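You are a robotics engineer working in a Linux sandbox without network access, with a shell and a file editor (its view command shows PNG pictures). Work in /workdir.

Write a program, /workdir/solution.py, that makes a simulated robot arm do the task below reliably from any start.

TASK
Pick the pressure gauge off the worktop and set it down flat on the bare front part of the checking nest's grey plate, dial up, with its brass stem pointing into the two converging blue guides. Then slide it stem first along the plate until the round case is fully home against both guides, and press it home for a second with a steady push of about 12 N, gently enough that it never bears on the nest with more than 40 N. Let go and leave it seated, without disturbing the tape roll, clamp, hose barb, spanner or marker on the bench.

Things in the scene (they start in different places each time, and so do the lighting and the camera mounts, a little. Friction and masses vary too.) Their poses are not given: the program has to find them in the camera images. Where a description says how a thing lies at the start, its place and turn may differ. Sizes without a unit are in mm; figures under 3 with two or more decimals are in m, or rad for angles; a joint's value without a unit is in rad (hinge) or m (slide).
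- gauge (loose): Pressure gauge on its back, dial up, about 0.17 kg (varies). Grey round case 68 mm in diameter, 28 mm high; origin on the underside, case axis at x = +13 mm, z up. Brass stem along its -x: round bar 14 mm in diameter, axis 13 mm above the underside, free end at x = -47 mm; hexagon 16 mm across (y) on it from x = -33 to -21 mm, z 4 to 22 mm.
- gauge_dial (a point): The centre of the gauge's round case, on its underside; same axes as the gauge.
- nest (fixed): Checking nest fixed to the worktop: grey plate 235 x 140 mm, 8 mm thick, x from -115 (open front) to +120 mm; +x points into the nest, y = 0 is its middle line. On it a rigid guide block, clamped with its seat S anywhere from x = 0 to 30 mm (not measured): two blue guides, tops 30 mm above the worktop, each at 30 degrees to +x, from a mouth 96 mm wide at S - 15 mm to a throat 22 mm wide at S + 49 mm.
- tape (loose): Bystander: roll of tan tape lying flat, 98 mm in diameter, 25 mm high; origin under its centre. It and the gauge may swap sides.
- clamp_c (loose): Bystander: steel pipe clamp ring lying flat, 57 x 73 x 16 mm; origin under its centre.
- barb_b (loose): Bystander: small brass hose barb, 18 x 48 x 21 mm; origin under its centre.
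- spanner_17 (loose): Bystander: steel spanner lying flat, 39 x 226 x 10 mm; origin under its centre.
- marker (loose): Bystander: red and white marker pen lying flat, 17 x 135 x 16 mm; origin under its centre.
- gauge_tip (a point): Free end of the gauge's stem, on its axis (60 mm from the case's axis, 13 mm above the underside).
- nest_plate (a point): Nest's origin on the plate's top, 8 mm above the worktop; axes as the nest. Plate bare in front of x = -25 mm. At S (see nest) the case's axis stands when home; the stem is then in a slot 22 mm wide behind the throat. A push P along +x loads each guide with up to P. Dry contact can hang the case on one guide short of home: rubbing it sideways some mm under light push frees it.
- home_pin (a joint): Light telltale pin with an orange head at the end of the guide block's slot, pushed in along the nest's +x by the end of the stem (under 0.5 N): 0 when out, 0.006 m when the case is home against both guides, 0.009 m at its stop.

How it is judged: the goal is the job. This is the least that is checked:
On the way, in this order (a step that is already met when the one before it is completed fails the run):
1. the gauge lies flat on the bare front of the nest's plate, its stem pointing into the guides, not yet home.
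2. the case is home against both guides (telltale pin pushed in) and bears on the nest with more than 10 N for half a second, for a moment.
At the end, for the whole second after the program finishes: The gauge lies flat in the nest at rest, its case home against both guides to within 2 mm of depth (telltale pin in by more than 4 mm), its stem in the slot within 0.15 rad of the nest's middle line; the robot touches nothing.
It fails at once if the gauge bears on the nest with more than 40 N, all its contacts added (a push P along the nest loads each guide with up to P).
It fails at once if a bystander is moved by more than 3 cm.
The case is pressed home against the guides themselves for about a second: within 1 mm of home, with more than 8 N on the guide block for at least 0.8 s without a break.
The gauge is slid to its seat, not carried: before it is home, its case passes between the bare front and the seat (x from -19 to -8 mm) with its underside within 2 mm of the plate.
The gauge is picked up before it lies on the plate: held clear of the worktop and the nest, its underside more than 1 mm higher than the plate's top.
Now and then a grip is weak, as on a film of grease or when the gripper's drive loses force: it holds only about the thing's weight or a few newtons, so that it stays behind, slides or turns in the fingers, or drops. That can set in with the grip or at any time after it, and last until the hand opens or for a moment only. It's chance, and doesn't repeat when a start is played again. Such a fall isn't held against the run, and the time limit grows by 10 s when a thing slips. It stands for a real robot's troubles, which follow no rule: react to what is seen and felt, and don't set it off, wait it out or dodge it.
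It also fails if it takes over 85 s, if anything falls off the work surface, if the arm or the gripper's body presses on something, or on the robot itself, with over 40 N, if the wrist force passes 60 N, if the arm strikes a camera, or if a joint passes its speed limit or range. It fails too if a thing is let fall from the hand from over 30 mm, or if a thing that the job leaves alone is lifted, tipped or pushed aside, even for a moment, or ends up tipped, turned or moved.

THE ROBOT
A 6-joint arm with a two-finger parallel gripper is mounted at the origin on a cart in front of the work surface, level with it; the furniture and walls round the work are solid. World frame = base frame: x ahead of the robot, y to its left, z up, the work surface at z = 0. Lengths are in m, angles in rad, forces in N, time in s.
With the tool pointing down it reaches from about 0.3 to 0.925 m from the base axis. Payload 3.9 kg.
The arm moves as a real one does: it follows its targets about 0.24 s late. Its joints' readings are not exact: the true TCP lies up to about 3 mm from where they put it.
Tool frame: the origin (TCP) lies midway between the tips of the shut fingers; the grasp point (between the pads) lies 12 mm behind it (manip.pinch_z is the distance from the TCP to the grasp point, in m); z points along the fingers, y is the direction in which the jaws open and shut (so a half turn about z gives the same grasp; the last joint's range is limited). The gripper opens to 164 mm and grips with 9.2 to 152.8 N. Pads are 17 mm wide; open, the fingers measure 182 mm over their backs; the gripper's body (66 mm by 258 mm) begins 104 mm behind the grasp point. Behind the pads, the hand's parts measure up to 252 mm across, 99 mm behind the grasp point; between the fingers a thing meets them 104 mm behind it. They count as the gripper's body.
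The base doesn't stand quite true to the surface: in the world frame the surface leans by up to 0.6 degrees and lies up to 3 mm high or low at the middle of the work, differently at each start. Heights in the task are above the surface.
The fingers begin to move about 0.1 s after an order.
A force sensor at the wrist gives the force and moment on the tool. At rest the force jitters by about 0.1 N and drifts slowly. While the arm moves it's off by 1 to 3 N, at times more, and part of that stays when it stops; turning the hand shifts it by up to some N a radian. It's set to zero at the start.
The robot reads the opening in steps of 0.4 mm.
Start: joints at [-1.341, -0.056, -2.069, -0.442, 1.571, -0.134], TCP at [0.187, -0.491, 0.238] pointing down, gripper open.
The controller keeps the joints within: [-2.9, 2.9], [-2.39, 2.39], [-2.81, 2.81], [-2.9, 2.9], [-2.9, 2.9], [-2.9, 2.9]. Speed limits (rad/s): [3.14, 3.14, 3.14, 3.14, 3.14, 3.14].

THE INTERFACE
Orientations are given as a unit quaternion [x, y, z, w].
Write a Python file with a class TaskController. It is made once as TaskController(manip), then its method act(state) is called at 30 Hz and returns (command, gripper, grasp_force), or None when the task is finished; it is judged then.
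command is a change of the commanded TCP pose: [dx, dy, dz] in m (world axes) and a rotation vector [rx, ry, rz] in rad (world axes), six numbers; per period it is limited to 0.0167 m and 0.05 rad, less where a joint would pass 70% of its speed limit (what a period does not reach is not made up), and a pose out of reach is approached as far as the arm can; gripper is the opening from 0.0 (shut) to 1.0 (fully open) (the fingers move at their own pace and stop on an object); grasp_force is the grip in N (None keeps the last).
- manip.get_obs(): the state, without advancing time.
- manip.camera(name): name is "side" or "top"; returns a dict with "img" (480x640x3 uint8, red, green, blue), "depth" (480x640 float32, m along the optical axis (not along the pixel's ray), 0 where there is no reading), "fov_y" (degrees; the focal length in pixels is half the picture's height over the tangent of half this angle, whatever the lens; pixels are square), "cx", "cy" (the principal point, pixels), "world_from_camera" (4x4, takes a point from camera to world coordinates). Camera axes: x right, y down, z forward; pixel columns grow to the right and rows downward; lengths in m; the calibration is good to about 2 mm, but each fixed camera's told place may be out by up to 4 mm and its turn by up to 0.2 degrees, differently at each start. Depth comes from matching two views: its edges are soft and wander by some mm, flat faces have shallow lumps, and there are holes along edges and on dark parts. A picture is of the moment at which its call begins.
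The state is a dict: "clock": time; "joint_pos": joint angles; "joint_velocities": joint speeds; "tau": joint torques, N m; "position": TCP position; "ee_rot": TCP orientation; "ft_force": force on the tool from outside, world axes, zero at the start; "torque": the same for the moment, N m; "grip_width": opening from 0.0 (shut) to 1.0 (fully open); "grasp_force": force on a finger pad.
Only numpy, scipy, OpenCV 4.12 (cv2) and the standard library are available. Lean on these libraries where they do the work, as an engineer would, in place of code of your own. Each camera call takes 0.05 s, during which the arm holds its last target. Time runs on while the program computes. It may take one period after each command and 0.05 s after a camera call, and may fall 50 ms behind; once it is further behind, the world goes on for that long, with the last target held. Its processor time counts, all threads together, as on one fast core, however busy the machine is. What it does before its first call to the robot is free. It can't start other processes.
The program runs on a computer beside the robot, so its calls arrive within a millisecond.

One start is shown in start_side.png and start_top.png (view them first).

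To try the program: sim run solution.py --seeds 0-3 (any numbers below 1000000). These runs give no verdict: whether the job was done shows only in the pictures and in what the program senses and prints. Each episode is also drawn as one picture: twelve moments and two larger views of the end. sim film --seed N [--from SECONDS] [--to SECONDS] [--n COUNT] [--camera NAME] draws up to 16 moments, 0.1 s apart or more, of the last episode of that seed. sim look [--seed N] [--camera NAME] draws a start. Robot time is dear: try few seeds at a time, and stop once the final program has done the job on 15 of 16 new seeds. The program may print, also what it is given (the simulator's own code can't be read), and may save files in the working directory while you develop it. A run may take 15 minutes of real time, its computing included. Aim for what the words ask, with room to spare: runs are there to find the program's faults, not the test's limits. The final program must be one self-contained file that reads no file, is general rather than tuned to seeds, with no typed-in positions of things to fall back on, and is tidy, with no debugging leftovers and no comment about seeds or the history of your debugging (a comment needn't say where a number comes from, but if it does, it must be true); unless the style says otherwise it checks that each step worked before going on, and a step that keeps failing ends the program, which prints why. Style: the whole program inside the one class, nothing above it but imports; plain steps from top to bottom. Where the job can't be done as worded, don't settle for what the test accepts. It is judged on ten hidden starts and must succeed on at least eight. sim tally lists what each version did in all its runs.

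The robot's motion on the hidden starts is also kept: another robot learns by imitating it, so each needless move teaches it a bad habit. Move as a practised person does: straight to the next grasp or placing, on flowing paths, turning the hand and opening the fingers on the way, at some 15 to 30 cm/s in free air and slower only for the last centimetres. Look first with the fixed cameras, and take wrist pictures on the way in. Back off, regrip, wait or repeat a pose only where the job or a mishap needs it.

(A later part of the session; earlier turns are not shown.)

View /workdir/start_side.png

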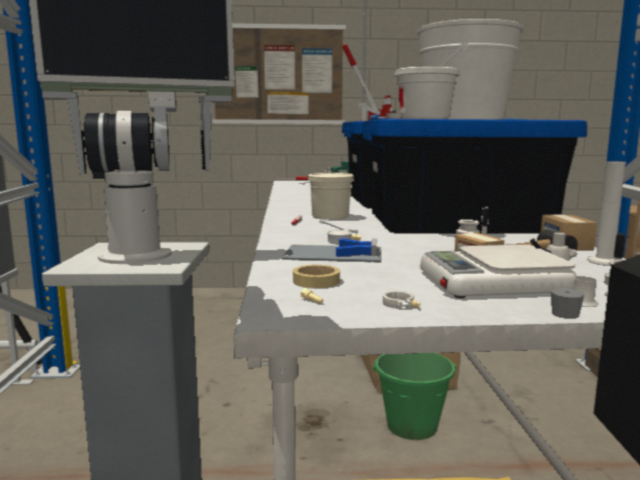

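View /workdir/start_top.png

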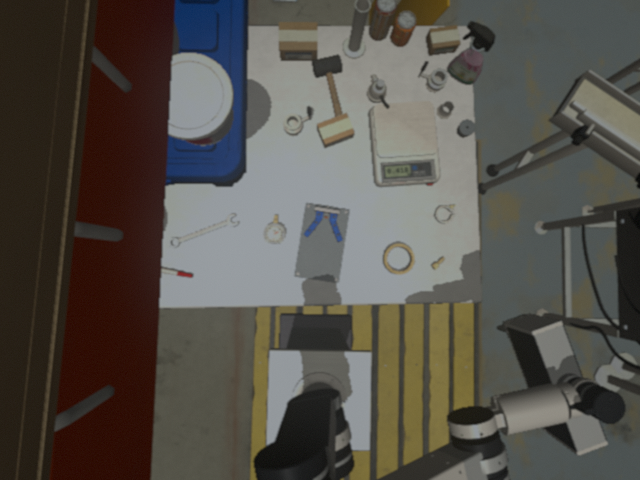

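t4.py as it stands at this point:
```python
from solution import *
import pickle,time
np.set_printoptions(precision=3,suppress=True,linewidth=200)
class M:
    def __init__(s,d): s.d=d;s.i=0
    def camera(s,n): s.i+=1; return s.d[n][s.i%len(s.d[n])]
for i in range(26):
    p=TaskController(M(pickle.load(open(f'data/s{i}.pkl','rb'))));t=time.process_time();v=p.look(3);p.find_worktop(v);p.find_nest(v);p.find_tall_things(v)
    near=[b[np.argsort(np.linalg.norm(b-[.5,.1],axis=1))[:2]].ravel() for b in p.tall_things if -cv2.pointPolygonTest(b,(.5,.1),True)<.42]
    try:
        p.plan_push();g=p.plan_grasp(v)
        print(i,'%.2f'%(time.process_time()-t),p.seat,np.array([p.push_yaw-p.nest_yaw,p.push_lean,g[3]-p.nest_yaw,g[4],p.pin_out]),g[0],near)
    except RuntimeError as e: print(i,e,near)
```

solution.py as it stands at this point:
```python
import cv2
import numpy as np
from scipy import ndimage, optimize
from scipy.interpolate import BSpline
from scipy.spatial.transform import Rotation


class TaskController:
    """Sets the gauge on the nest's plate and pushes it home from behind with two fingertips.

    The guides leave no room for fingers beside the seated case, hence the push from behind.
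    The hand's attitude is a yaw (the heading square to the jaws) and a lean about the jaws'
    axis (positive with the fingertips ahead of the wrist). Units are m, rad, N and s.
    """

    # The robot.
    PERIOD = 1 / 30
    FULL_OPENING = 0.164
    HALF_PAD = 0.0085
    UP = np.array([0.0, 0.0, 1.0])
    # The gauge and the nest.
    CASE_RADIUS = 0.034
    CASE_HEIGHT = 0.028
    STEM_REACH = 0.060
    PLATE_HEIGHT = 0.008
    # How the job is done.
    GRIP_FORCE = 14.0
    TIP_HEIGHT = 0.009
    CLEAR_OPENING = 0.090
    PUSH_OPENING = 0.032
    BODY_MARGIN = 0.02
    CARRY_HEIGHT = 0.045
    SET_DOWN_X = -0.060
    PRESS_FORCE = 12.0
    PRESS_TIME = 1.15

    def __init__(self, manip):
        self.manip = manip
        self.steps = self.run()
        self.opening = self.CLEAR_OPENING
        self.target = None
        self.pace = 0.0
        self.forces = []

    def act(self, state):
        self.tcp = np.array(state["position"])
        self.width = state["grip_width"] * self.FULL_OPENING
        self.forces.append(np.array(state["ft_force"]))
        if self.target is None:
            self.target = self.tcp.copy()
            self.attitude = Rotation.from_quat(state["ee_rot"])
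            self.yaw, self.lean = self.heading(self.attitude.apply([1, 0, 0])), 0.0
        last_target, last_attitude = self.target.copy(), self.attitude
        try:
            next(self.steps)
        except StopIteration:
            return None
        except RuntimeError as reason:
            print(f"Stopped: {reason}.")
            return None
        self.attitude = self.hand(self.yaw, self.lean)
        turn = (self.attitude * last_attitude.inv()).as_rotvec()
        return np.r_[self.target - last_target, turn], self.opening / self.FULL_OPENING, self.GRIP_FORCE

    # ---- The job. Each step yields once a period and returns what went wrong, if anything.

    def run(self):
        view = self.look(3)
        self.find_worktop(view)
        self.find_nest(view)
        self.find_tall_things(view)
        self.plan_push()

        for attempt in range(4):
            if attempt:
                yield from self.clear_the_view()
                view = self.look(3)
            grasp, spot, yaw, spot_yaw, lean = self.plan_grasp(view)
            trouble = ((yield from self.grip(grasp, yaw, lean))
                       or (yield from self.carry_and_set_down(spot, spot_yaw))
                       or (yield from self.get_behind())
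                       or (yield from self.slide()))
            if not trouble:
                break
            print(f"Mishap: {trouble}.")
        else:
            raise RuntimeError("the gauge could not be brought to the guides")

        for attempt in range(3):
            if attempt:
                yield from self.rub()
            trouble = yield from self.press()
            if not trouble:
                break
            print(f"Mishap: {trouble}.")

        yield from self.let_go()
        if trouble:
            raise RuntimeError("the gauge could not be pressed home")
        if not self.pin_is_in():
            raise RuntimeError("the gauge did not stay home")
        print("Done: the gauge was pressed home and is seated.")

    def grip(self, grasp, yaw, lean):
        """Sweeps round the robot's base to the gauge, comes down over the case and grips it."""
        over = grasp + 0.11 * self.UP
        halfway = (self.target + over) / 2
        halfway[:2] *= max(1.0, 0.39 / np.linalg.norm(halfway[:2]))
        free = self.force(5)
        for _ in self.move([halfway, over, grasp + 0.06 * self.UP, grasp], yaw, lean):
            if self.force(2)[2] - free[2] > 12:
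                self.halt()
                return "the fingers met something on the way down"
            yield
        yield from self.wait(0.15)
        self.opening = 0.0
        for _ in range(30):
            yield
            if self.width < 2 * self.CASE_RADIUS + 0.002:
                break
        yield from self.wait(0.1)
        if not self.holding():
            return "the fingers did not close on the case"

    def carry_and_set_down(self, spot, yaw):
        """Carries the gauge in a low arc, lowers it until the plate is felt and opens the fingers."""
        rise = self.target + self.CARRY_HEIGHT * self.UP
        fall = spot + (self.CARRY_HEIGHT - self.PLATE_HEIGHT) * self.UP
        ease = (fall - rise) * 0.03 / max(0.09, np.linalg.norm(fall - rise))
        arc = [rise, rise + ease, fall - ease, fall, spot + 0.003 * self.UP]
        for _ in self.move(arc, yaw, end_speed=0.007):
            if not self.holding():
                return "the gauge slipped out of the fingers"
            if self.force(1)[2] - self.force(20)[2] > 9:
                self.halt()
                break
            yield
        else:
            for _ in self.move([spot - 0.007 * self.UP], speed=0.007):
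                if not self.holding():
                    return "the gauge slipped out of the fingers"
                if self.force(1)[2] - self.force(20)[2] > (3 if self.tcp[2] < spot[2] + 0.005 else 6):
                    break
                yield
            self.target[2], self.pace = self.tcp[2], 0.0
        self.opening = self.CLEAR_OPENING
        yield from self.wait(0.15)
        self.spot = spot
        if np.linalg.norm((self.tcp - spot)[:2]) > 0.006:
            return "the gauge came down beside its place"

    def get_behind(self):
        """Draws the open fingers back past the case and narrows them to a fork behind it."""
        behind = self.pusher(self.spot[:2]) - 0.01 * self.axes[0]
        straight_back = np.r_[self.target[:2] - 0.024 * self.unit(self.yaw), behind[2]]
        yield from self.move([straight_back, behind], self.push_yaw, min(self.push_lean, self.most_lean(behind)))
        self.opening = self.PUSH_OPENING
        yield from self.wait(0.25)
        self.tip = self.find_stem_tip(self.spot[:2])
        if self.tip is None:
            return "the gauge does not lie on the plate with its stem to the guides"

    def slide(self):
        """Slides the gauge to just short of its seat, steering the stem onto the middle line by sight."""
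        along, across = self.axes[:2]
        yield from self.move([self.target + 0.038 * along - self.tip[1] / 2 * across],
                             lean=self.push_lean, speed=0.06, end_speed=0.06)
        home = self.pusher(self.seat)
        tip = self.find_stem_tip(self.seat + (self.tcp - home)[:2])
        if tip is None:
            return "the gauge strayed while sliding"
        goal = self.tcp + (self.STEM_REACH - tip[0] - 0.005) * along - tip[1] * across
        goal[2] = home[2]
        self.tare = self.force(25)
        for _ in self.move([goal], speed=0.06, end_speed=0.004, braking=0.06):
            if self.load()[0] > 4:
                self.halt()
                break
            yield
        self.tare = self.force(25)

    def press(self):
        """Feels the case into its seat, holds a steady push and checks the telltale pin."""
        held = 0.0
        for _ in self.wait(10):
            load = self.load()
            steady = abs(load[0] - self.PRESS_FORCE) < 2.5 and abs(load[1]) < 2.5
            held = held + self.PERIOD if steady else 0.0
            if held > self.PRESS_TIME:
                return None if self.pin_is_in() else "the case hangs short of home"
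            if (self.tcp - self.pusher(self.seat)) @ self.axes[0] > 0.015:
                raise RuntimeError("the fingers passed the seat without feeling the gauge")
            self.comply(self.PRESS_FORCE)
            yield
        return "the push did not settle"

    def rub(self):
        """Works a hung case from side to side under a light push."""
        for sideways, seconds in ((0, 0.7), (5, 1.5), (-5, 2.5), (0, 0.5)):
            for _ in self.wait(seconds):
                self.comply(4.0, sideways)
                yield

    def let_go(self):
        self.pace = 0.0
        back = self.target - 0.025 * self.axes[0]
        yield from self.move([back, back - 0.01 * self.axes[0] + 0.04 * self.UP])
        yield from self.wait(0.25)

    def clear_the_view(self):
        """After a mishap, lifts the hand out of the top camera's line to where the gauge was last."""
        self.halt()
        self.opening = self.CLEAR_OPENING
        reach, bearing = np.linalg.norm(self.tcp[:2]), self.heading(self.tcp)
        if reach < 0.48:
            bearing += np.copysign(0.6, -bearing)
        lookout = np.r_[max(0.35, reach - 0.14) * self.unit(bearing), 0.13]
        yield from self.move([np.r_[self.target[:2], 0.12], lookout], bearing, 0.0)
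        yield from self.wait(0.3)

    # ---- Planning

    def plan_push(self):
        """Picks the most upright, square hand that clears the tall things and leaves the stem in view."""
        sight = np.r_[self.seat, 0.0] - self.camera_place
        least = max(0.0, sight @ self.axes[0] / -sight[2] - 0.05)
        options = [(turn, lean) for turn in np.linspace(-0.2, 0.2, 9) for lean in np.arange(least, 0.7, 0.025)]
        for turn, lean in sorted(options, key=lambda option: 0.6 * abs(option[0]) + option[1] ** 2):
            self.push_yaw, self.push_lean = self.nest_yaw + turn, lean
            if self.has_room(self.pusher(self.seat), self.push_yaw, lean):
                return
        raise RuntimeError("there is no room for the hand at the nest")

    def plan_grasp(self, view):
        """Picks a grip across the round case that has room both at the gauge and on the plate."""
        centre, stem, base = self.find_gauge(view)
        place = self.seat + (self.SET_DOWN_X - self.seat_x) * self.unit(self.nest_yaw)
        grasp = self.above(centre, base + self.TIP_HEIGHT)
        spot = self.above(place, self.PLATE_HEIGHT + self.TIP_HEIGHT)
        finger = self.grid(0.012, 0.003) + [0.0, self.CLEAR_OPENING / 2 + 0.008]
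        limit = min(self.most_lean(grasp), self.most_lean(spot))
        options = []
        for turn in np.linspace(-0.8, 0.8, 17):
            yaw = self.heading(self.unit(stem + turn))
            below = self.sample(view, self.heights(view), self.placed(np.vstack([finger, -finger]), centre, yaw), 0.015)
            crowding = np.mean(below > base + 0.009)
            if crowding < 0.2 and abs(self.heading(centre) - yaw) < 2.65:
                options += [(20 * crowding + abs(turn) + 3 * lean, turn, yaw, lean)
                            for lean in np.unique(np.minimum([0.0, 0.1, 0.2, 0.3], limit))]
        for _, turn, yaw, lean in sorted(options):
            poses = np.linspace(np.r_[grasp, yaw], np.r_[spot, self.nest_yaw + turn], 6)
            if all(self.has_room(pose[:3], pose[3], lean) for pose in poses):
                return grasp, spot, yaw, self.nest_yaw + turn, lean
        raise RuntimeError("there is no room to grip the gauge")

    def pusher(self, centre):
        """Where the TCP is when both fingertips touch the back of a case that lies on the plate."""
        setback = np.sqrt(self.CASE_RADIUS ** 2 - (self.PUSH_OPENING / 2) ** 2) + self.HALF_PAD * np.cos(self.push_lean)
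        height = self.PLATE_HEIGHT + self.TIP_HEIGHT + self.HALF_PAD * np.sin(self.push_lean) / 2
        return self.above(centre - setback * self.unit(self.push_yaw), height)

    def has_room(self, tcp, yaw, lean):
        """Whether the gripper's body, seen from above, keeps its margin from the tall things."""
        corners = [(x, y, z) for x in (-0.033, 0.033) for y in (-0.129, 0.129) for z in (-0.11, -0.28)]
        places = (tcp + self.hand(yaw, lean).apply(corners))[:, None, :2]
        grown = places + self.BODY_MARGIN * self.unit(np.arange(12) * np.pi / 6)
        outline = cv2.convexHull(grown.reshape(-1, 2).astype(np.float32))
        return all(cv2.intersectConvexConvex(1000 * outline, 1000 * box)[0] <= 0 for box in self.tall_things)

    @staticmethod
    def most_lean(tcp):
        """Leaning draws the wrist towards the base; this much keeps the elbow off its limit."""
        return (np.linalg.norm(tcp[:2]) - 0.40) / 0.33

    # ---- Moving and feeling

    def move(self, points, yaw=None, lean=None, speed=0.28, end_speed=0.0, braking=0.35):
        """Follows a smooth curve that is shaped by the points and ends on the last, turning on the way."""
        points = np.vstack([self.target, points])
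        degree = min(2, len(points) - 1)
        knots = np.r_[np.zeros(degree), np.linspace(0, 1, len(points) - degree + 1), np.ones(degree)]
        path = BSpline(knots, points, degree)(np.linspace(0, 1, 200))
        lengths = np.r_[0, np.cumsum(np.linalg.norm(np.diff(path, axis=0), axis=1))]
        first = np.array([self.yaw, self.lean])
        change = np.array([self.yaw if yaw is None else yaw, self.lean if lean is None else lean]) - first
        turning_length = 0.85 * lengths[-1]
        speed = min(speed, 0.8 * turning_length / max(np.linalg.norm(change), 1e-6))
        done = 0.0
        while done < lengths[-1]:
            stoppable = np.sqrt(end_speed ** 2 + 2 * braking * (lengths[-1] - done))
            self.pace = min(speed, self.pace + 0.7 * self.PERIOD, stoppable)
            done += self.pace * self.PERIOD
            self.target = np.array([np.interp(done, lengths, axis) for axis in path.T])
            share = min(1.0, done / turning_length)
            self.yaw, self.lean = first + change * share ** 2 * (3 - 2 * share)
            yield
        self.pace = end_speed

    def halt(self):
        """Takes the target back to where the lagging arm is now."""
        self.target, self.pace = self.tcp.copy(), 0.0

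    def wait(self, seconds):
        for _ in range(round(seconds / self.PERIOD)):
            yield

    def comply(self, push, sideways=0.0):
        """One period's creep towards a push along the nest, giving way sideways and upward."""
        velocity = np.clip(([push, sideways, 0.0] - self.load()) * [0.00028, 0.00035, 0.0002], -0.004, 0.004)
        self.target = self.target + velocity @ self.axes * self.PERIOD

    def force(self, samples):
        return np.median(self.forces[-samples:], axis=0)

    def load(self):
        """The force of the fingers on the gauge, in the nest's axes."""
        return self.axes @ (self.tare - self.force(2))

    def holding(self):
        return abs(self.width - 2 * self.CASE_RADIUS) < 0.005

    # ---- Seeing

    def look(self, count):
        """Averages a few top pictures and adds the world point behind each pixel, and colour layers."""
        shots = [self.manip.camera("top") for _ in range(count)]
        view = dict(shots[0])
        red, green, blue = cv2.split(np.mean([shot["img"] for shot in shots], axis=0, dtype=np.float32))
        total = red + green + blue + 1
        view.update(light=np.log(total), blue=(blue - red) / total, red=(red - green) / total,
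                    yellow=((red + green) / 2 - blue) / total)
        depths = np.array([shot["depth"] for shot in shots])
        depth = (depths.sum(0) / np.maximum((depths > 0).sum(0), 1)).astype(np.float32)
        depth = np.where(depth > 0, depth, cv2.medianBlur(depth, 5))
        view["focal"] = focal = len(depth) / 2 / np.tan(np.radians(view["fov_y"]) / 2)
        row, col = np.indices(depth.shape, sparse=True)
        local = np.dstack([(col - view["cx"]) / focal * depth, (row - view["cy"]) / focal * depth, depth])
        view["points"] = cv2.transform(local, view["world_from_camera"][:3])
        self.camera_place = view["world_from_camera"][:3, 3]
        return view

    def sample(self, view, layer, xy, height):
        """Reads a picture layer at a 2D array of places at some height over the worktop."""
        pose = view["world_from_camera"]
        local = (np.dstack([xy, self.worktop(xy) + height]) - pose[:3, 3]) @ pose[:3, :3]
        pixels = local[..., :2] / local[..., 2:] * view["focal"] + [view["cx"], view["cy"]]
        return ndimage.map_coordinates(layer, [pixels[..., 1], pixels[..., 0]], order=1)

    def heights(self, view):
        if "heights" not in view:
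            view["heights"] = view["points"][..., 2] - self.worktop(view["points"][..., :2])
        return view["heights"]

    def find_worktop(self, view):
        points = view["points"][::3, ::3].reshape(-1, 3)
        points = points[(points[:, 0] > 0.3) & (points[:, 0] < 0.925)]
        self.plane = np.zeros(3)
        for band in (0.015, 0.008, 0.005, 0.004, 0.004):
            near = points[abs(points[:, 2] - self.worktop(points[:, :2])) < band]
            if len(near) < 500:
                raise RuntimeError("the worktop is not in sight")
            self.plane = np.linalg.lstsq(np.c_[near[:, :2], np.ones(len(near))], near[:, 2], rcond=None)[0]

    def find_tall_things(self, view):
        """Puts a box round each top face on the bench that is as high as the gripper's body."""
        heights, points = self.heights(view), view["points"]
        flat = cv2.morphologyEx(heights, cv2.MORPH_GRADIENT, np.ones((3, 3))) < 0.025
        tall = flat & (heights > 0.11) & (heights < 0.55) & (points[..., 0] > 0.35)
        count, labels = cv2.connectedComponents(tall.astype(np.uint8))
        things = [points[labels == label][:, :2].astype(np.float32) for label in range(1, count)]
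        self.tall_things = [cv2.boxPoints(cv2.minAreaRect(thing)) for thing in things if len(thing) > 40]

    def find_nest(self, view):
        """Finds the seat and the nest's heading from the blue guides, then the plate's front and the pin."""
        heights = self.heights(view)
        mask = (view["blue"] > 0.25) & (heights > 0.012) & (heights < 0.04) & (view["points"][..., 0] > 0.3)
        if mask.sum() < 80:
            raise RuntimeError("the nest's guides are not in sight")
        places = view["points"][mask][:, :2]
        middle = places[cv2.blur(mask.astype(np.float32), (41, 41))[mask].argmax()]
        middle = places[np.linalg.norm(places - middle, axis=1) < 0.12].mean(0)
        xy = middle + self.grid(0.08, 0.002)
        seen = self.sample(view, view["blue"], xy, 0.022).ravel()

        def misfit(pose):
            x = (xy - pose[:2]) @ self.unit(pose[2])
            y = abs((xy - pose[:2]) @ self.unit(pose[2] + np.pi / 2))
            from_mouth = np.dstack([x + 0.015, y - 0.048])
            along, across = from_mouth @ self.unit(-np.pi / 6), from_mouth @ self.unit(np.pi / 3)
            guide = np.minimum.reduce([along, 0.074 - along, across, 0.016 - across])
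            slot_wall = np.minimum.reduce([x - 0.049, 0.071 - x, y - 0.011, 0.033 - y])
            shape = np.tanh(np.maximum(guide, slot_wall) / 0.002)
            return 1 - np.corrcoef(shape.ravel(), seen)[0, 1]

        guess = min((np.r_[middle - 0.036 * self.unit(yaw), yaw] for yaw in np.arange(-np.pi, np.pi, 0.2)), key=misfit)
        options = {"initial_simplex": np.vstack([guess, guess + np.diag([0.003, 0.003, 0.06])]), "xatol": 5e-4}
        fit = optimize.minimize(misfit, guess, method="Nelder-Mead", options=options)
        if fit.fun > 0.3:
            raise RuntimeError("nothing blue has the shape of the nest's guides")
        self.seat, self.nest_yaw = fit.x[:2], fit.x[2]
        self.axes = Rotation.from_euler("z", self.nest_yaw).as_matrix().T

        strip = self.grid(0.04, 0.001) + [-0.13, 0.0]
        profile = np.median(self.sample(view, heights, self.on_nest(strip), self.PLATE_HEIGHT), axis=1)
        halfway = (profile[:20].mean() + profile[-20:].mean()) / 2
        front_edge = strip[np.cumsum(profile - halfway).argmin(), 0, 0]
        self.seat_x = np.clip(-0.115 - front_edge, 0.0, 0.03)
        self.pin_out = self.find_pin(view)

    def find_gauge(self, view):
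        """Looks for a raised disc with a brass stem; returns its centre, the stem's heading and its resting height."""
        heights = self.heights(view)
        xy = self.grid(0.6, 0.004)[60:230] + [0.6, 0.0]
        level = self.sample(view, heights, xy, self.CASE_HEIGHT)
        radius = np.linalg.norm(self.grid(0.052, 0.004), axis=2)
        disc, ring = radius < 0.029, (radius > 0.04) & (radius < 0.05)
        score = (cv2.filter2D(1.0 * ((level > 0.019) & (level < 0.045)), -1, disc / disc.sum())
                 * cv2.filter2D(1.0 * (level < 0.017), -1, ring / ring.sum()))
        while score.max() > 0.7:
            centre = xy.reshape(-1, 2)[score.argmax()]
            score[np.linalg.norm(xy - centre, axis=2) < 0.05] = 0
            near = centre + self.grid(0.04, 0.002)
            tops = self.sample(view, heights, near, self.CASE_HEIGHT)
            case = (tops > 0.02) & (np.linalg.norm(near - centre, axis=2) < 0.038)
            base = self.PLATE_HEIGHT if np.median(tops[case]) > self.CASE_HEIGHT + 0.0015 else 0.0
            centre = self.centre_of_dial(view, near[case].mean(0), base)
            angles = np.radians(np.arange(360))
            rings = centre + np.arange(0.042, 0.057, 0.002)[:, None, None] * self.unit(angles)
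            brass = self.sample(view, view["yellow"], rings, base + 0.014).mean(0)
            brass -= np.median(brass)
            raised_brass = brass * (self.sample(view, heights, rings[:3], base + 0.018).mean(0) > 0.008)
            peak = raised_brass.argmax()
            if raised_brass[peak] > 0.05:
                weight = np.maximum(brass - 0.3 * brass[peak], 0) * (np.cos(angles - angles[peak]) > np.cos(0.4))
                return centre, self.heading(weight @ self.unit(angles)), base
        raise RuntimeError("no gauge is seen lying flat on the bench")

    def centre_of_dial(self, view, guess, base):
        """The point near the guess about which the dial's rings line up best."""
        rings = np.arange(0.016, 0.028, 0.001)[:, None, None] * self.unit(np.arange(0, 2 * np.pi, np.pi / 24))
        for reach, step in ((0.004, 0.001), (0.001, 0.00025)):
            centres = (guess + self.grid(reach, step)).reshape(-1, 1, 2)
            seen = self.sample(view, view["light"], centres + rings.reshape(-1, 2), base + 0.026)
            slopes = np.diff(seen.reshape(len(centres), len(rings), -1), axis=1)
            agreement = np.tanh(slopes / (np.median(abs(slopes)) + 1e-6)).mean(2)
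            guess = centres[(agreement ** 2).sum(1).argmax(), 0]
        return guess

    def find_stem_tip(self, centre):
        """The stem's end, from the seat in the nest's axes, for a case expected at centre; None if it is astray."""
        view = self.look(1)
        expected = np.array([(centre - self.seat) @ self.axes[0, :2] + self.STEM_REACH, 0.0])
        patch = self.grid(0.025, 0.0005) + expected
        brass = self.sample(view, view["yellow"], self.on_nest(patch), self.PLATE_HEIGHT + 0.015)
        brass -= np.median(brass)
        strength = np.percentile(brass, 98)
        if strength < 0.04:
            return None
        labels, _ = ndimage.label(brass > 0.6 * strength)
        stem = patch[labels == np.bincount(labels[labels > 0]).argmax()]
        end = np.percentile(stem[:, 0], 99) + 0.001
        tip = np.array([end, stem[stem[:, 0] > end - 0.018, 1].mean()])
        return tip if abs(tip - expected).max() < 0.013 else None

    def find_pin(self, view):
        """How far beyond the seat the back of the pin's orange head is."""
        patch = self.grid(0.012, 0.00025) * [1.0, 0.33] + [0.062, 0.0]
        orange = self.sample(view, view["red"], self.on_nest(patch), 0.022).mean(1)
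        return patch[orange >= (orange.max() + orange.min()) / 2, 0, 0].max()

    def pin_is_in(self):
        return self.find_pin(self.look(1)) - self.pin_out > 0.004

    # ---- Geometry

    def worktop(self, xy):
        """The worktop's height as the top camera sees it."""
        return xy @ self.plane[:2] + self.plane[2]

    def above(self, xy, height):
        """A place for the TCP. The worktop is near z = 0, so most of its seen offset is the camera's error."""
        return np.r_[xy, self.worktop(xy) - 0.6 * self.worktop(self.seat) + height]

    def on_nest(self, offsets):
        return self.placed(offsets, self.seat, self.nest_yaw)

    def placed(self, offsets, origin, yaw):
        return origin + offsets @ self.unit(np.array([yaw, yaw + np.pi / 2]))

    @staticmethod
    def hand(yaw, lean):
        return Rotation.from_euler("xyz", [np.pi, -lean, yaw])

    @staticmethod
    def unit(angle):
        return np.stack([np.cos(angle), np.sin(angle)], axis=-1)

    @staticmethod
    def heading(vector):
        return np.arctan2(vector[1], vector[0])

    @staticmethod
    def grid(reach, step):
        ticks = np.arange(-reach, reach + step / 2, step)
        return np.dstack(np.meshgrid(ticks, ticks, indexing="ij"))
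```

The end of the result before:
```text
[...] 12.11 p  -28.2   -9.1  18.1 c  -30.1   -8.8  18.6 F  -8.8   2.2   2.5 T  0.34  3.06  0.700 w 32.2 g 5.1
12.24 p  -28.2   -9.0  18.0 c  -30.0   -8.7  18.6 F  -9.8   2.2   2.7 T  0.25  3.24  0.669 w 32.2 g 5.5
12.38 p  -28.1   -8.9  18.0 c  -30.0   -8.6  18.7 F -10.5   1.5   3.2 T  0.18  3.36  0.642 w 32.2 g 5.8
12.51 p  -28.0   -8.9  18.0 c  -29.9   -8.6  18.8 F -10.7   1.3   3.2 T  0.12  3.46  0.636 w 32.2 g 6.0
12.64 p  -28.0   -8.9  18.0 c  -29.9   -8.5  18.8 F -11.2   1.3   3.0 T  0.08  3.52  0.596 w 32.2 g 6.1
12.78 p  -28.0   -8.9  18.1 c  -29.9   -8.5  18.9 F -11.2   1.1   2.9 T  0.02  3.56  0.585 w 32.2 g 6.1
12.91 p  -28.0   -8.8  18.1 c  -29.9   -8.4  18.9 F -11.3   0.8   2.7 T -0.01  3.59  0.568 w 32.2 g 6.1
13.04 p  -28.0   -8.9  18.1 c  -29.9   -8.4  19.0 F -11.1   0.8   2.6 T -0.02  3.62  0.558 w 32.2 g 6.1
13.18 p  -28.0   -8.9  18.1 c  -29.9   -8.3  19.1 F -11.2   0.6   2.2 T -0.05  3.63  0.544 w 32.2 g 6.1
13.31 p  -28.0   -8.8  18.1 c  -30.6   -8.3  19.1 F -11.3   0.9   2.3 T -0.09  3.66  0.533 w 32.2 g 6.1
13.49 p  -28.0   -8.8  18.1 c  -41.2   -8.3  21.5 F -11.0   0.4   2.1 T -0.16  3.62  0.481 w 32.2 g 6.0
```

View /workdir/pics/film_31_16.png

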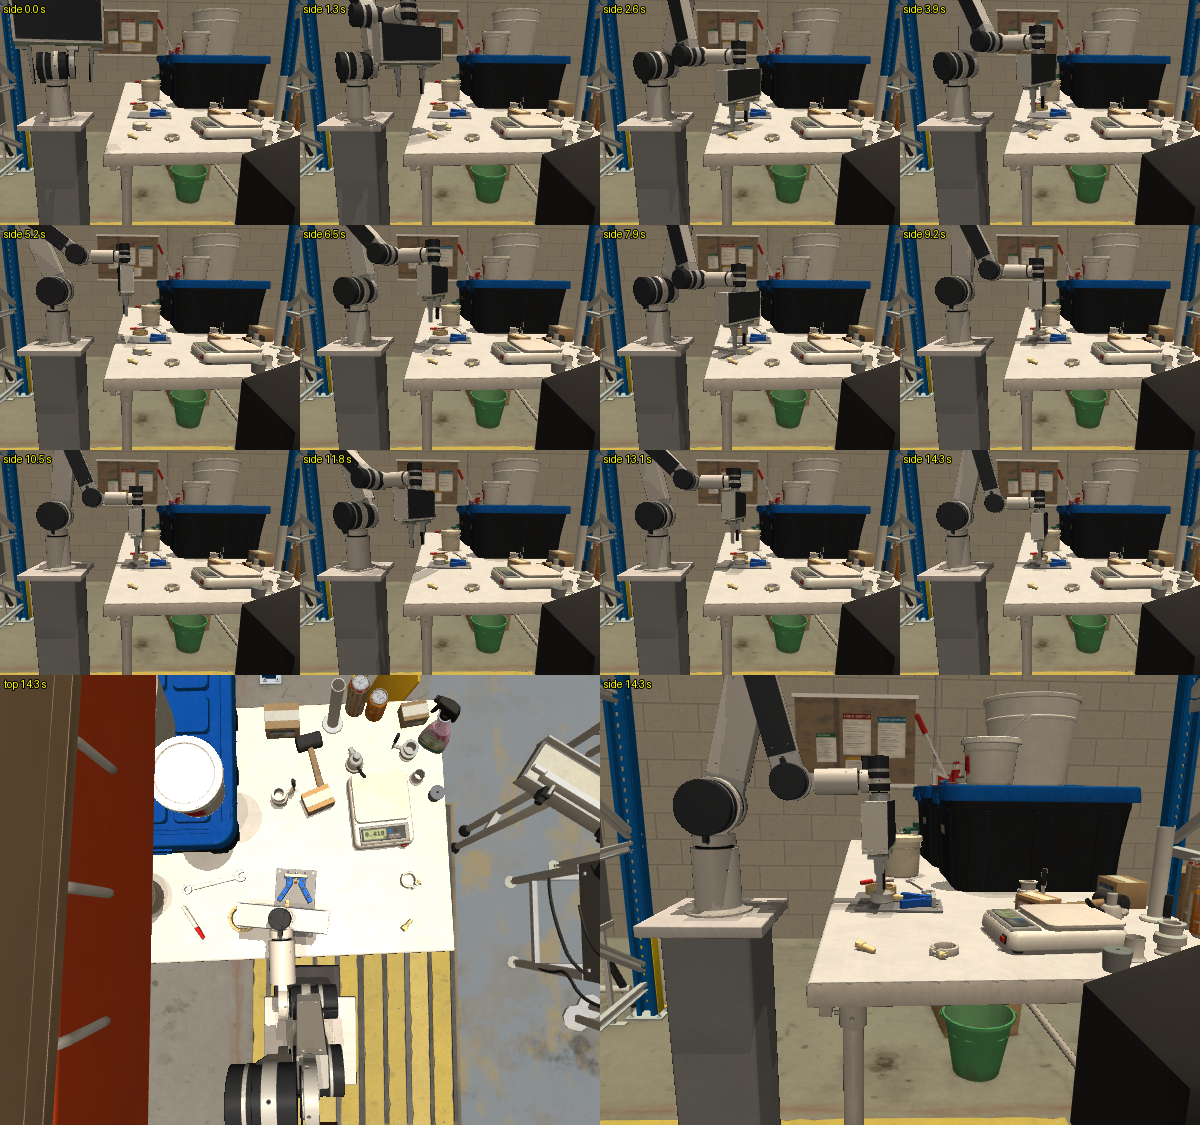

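```bash
cd /workdir; cat > sn.py <<'E'
from solution import *
import pickle,sys
np.set_printoptions(precision=1,suppress=True)
class M:
    def camera(s,n): return s.c
rows=[]
for k in sys.argv[1:]:
    d=pickle.load(open(f'data/r{k}.pkl','rb'));m=M();p=TaskController(m);p.plane=d['plane'];p.seat=d['seat'];p.nest_yaw=d['yaw'];r=[]
    for c in d['snaps'][:1]+d['snaps'][-4:]:
        m.c=c;v=p.look(1);g=(p.grid(.11,.00033)+[-.03,0])[::-1,::-1][:,148:-148]
        im=np.dstack([p.sample(v,c['img'][...,j].astype(float),p.on_nest(g),.026) for j in(2,1,0)]);im=np.clip(im*1.6,0,255).astype(np.uint8)
        im[:,abs(g[0,:,1]).argmin()]=(0,0,255)
        for x in(0,.06): im[abs(g[:,0,0]-x).argmin()]=(0,0,255)
        r.append(im)
    rows.append(np.hstack(r))
cv2.imwrite('a.png',np.vstack(rows))
E
python3 sn.py 0647_0588 0645_0609
```

View /workdir/a.png

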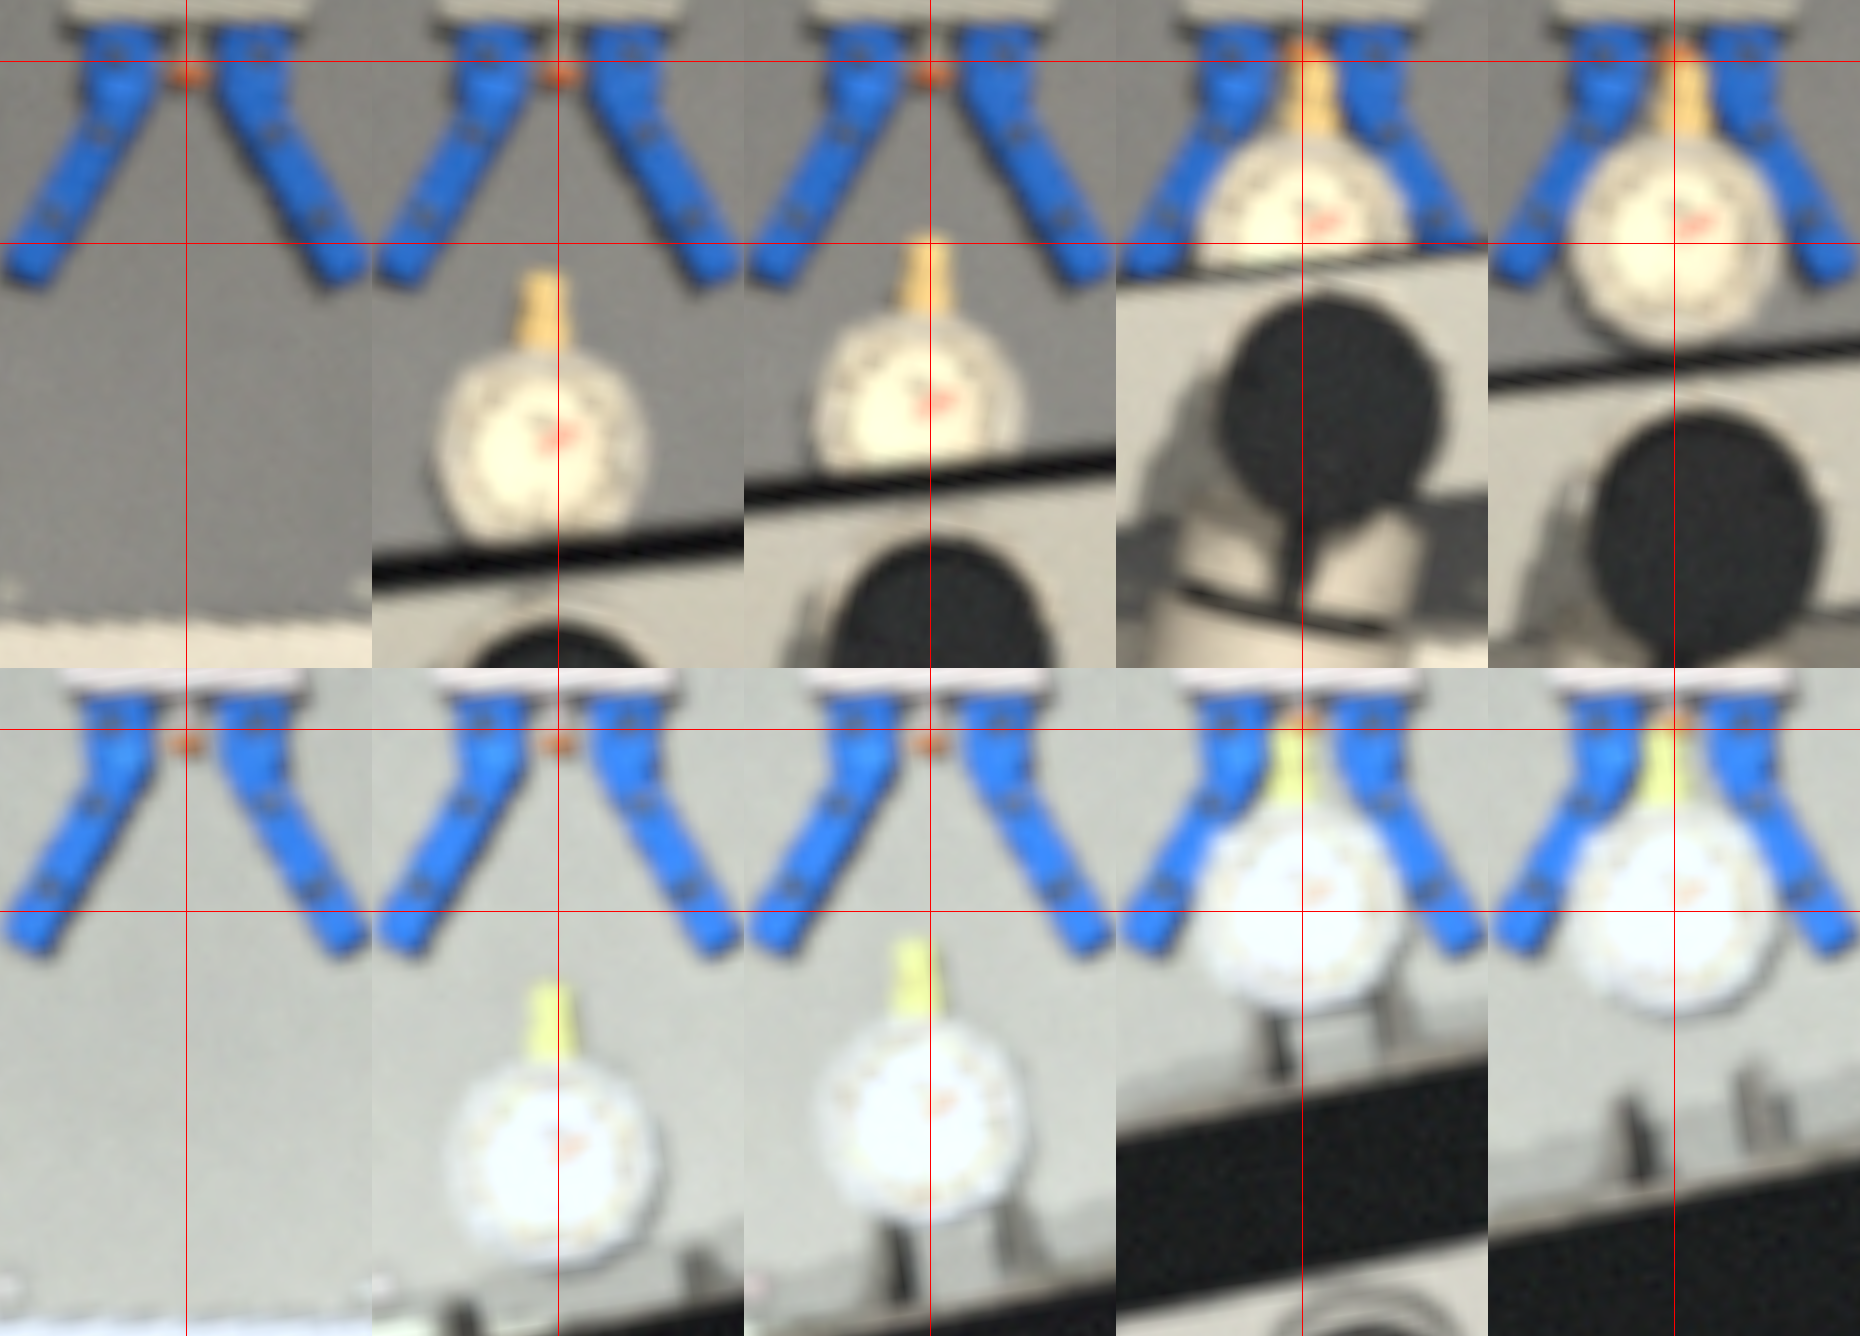

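```bash
cd /workdir; python3 - <<'E'
s=open('solution.py').read()
def rep(a,b):
    global s
    assert s.count(a)==1,a
    s=s.replace(a,b)
def between(a,b,new):
    global s
    i=s.index(a);j=s.index(b,i);s=s[:i]+new+s[j:]
between("        if self.target is None:","    # ---- The job",'''        if self.target is None:
            self.target, self.commanded = self.tcp.copy(), self.tcp.copy()
            self.attitude = Rotation.from_quat(state["ee_rot"])
            self.yaw, self.lean = self.heading(self.attitude.apply([1, 0, 0])), 0.0
        try:
            next(self.steps)
        except StopIteration:
            return None
        except RuntimeError as reason:
            print(f"Stopped: {reason}.")
            return None
        # Steps stay within the robot's limits, so that the sum kept here is its commanded pose.
        shift = self.limited(self.target - self.commanded, 0.014)
        turn = self.limited((self.hand(self.yaw, self.lean) * self.attitude.inv()).as_rotvec(), 0.045)
        self.commanded += shift
        self.attitude = Rotation.from_rotvec(turn) * self.attitude
        return np.r_[shift, turn], self.opening / self.FULL_OPENING, self.GRIP_FORCE

''')
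rep('''    @staticmethod
    def grid(''','''    @staticmethod
    def limited(vector, length):
        return vector * length / max(length, np.linalg.norm(vector))

    @staticmethod
    def grid(''')
between("        free = self.force(5)","        yield from self.wait(0.15)","        yield from self.move([halfway, over, grasp + 0.06 * self.UP, grasp], yaw, lean)\n")
between("        straight_back =","    def press",'''        straight_back = np.r_[self.target[:2] - 0.024 * self.unit(self.yaw), behind[2] + 0.004]
        yield from self.move([straight_back, behind], self.push_yaw, min(self.push_lean, self.most_lean(behind)))
        self.opening = self.PUSH_OPENING
        yield from self.wait(0.25)
        if self.find_way_home(self.spot[:2]) is None:
            return "the gauge does not lie on the plate with its stem to the guides"

    def slide(self):
        """Slides the gauge to just short of its seat, steering it onto the middle line by sight."""
        under_way = self.target + 0.04 * self.axes[0]
        yield from self.move([under_way], lean=min(self.push_lean, self.most_lean(under_way)),
                             speed=0.06, end_speed=0.06)
        home = self.pusher(self.seat)
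        way = self.find_way_home(self.seat + (self.tcp - home)[:2])
        if way is None:
            return "the gauge strayed while sliding"
        goal = np.r_[self.placed(way - [0.004, 0.0], self.tcp[:2], self.nest_yaw), home[2]]
        self.tare = self.force(25)
        for _ in self.move([goal], speed=0.06, end_speed=0.004, braking=0.06, lean=self.push_lean):
            if self.load()[0] > 4:
                self.halt()
                return None
            yield
        self.tare = self.force(20)

''')
rep("abs(load[0] - self.PRESS_FORCE) < 2.5 and abs(load[1]) < 2.5","abs(load[0] - self.PRESS_FORCE) < (2.0 if held else 1.0) and abs(load[1]) < 2.5")
rep("PRESS_TIME = 1.15","PRESS_TIME = 1.0")
rep("        held = 0.0\n","        held, highest = 0.0, 0.0\n")
rep('''            self.comply(self.PRESS_FORCE)
''','''            self.comply(self.PRESS_FORCE)
            # The fingertips sag as the push builds up and would drag the gauge down onto the plate.
            self.target[2] += self.SAG_PER_NEWTON * max(0.0, load[0] - highest)
            highest = max(highest, load[0])
''')
rep("    UP = np","    SAG_PER_NEWTON = 0.00009\n    UP = np")
rep("[0.00028, 0.00035, 0.0002], -0.004, 0.004)","[0.00033, 0.0005, 0.00012], -0.0035, 0.0035)")
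rep("speed = min(speed, 0.8 * turning_length / max(np.linalg.norm(change), 1e-6))","turning_time = np.linalg.norm(change / [0.8, 0.55])\n        speed = min(speed, turning_length / max(turning_time, 1e-6))")
rep("/ -sight[2] - 0.05)","/ -sight[2])")
rep("leaves the stem in view","leaves the dial in view")
rep("0.6 * abs(option[0])","0.9 * abs(option[0])")
rep("self.centre_of_dial(view, near[case].mean(0), base)","self.centre_of_dial(view, near[case].mean(0), base, 0.028, np.radians(np.arange(0, 360, 7.5)))")
rep('''guess, base):
        """The point near the guess about which the dial's rings line up best."""
        rings = np.arange(0.016, 0.028, 0.001)[:, None, None] * self.unit(np.arange(0, 2 * np.pi, np.pi / 24))''','''guess, base, radius, angles):
        """The point near the guess about which the dial's rings, out to a radius, line up best."""
        rings = np.arange(0.016, radius, 0.001)[:, None, None] * self.unit(angles)''')
rep('''find_stem_tip(self, centre):
        """The stem's end, from the seat in the nest's axes, for a case expected at centre; None if it is astray."""''','''find_way_home(self, centre):
        """The move, in the nest's axes, that seats a gauge expected at centre; None if it is astray."""''')
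rep('''        return tip if abs(tip - expected).max() < 0.013 else None
''','''        if abs(tip - expected).max() > 0.017:
            return None
        front_half = self.nest_yaw + np.linspace(-1.5, 1.5, 30)
        case = self.centre_of_dial(view, self.on_nest(tip - [self.STEM_REACH, 0.0]), self.PLATE_HEIGHT, 0.038, front_half)
        case = self.axes[:2, :2] @ (case - self.seat)
        # The case is aimed at the middle line as nearly as still lets the stem into its slot.
        return -np.array([(case[0] + tip[0] - self.STEM_REACH) / 2, np.clip(case[1], tip[1] - 0.003, tip[1] + 0.003)])
''')
rep("self.grid(0.025, 0.0005)","self.grid(0.026, 0.0005)")
rep("crowding = np.mean(below > base + 0.009)","crowding = max(0.0, np.mean(below > base + 0.007) - 0.03)")
rep('''        self.halt()
        self.opening = self.CLEAR_OPENING
        reach, bearing''','''        self.opening = self.CLEAR_OPENING
        reach, bearing''')
rep('''        yield from self.wait(0.3)

    # ---- Planning''','''        yield from self.wait(0.3)

    # ---- Planning''')
open('solution.py','w').write(s)
w=open('wrap.txt').read()
a=w.index("    def find_stem_tip");b=w.index("    def find_pin")
w=w[:a]+'''    def find_way_home(s,c):
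        r=Base.find_way_home(s,c); s.notes.append('off %s'%(None if r is None else (-r-[(c-s.seat)@s.axes[0,:2],0])*1e3)); return r
    def centre_of_dial(s,v,g,b,r,a):
        c=Base.centre_of_dial(s,v,g,b,r,a)
        if r>.03: s.notes.append('c-t %s'%(s.axes[:2,:2]@(c-g)*1e3))
        return c
'''+w[b:]
open('wrap.txt','w').write(w)
E
python3 t4.py | cut -c1-58
cat solution.py wrap.txt > dev.py; for s in 1 4 16 25; do sim run dev.py --seeds $s; done
```

```text
0 0.10 [ 0.574 -0.008] [0.    0.108 0.    0.    0.06 ] [0.
1 0.11 [0.648 0.088] [0.    0.303 0.1   0.    0.06 ] [ 0.4
2 0.10 [0.512 0.072] [0.    0.061 0.    0.    0.06 ] [ 0.4
3 0.09 [0.615 0.026] [0.    0.141 0.    0.    0.059] [0.34
4 0.10 [0.646 0.109] [0.2   0.511 0.4   0.    0.059] [0.37
5 0.09 [0.566 0.106] [0.    0.106 0.    0.    0.06 ] [0.39
6 0.08 [ 0.509 -0.051] [0.    0.051 0.    0.    0.06 ] [0.
7 0.09 [0.595 0.047] [0.    0.119 0.    0.    0.06 ] [ 0.4
8 0.08 [ 0.618 -0.006] [0.    0.143 0.    0.    0.06 ] [0.
9 0.07 [0.53  0.096] [0.    0.087 0.    0.    0.06 ] [ 0.4
10 0.07 [ 0.531 -0.087] [0.    0.081 0.    0.    0.06 ] [0
11 0.07 [ 0.583 -0.018] [0.    0.134 0.    0.    0.06 ] [0
12 0.07 [ 0.64  -0.016] [0.    0.171 0.    0.    0.059] [ 
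13 0.07 [ 0.554 -0.058] [0.    0.087 0.2   0.    0.06 ] [0
14 0.07 [0.572 0.059] [0.    0.125 0.    0.    0.06 ] [ 0.
15 0.07 [0.54  0.005] [0.    0.094 0.    0.    0.06 ] [0.4
16 0.07 [0.493 0.049] [0.    0.057 0.    0.    0.06 ] [ 0.
17 0.07 [0.591 0.005] [0.   0.12 0.   0.   0.06] [ 0.399 -
18 0.08 [0.616 0.099] [0.1   0.424 0.1   0.    0.06 ] [ 0.
19 0.08 [0.618 0.066] [0.1   0.219 0.2   0.    0.059] [ 0.
20 0.07 [0.513 0.006] [0.    0.058 0.    0.    0.06 ] [ 0.
21 0.08 [0.61  0.031] [0.    0.116 0.    0.    0.06 ] [0.4
22 0.07 [0.63  0.057] [0.    0.135 0.    0.    0.06 ] [ 0.
23 0.07 [ 0.605 -0.049] [0.    0.147 0.    0.    0.06 ] [ 
24 0.07 [ 0.505 -0.068] [0.    0.058 0.    0.    0.059] [0
25 0.09 [ 0.493 -0.041] [0.    0.051 0.    0.    0.062] [0
seed 1: ran (15.93 s, 0.05 s of it while the program computed)
  peaks (forces smoothed over 0.04 s; joint_speed as a share of its limit): {'wrist_N': 12.94, 'joint_speed': 0.58}
  printed:
    Done: the gauge was pressed home and is seated.
    log 0647_0588 grip@0.0 carry_@3.0 get_be@6.2 c-t [2.6 0.3] off [1.3 5.4] slide@7.2 c-t [1.2 1.1] off [-3.4  5.3] press@9.1 PIN 7.5 let_go@13.6 PIN 7.0
      load max [11.2  1.5  0. ] min [-0.1 -0.3 -6.4] hold [11.1  0.5 -3.6] err [ 6.8 -6.1  0.3] q3 -2.57 lean 0.30
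seed 1 drawn, picture: /workdir/pics/film_32_1.png
1 run
seed 4: ran (16.1 s, 0.05 s of it while the program computed)
  peaks (forces smoothed over 0.04 s; joint_speed as a share of its limit): {'wrist_N': 12.27, 'joint_speed': 0.6}
  printed:
    Done: the gauge was pressed home and is seated.
    log 0645_0609 grip@0.0 carry_@4.4 get_be@6.6 c-t [ 2.8 -0. ] off [-2.6  1.8] slide@7.9 c-t [2.2 0.4] off [-5.3  1.5] press@10.0 PIN 8.8 let_go@13.8 PIN 7.8
      load max [12.   0.4  1.3] min [-0.3 -1.4  0. ] hold [11.7  0.3  0.2] err [ 8.4 -1.1  0.3] q3 -2.66 lean 0.56
seed 4 drawn, picture: /workdir/pics/film_33_4.png
1 run
seed 16: ran (15.47 s, 0.05 s of it while the program computed)
  peaks (forces smoothed over 0.04 s; joint_speed as a share of its limit): {'wrist_N': 12.89, 'joint_speed': 0.28}
  printed:
    Done: the gauge was pressed home and is seated.
    log 0493_0548 grip@0.0 carry_@3.0 get_be@5.3 c-t [-2.7  2.3] off [-3.8 -0.2] slide@6.1 c-t [ 2.6 -0.8] off [-3.2 -2.4] press@8.1 PIN 7.3 let_go@13.2 PIN 7.0
      load max [11.5  1.4  0.1] min [-0.1 -0.6 -8.5] hold [11.2 -0.3 -1.5] err [5.6 2.6 0.3] q3 -2.73 lean 0.06
seed 16 drawn, picture: /workdir/pics/film_34_16.png
1 run
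seed 25: ran (22.88 s, 0.05 s of it while the program computed)
  peaks (forces smoothed over 0.04 s; joint_speed as a share of its limit): {'wrist_N': 13.8, 'joint_speed': 0.48}
  printed:
    Mishap: the gauge came down beside its place.
    Done: the gauge was pressed home and is seated.
    log 0493_0458 grip@0.0 carry_@4.2 clear_@4.3 grip@6.9 carry_@10.0 get_be@12.6 c-t [ 2.6 -2.1] off [-0.7 -1.3] slide@13.4 c-t [ 2.3 -0.1] off [-3.4 -1.4] press@15.2 PIN 5.8 let_go@20.6 PIN 5.3
      load max [11.6  0.4  0.5] min [-0.1 -2.4 -8.9] hold [11.2 -0.  -1.4] err [6.9 0.6 0.2] q3 -2.72 lean 0.05
seed 25 drawn, picture: /workdir/pics/film_35_25.png
1 run
```

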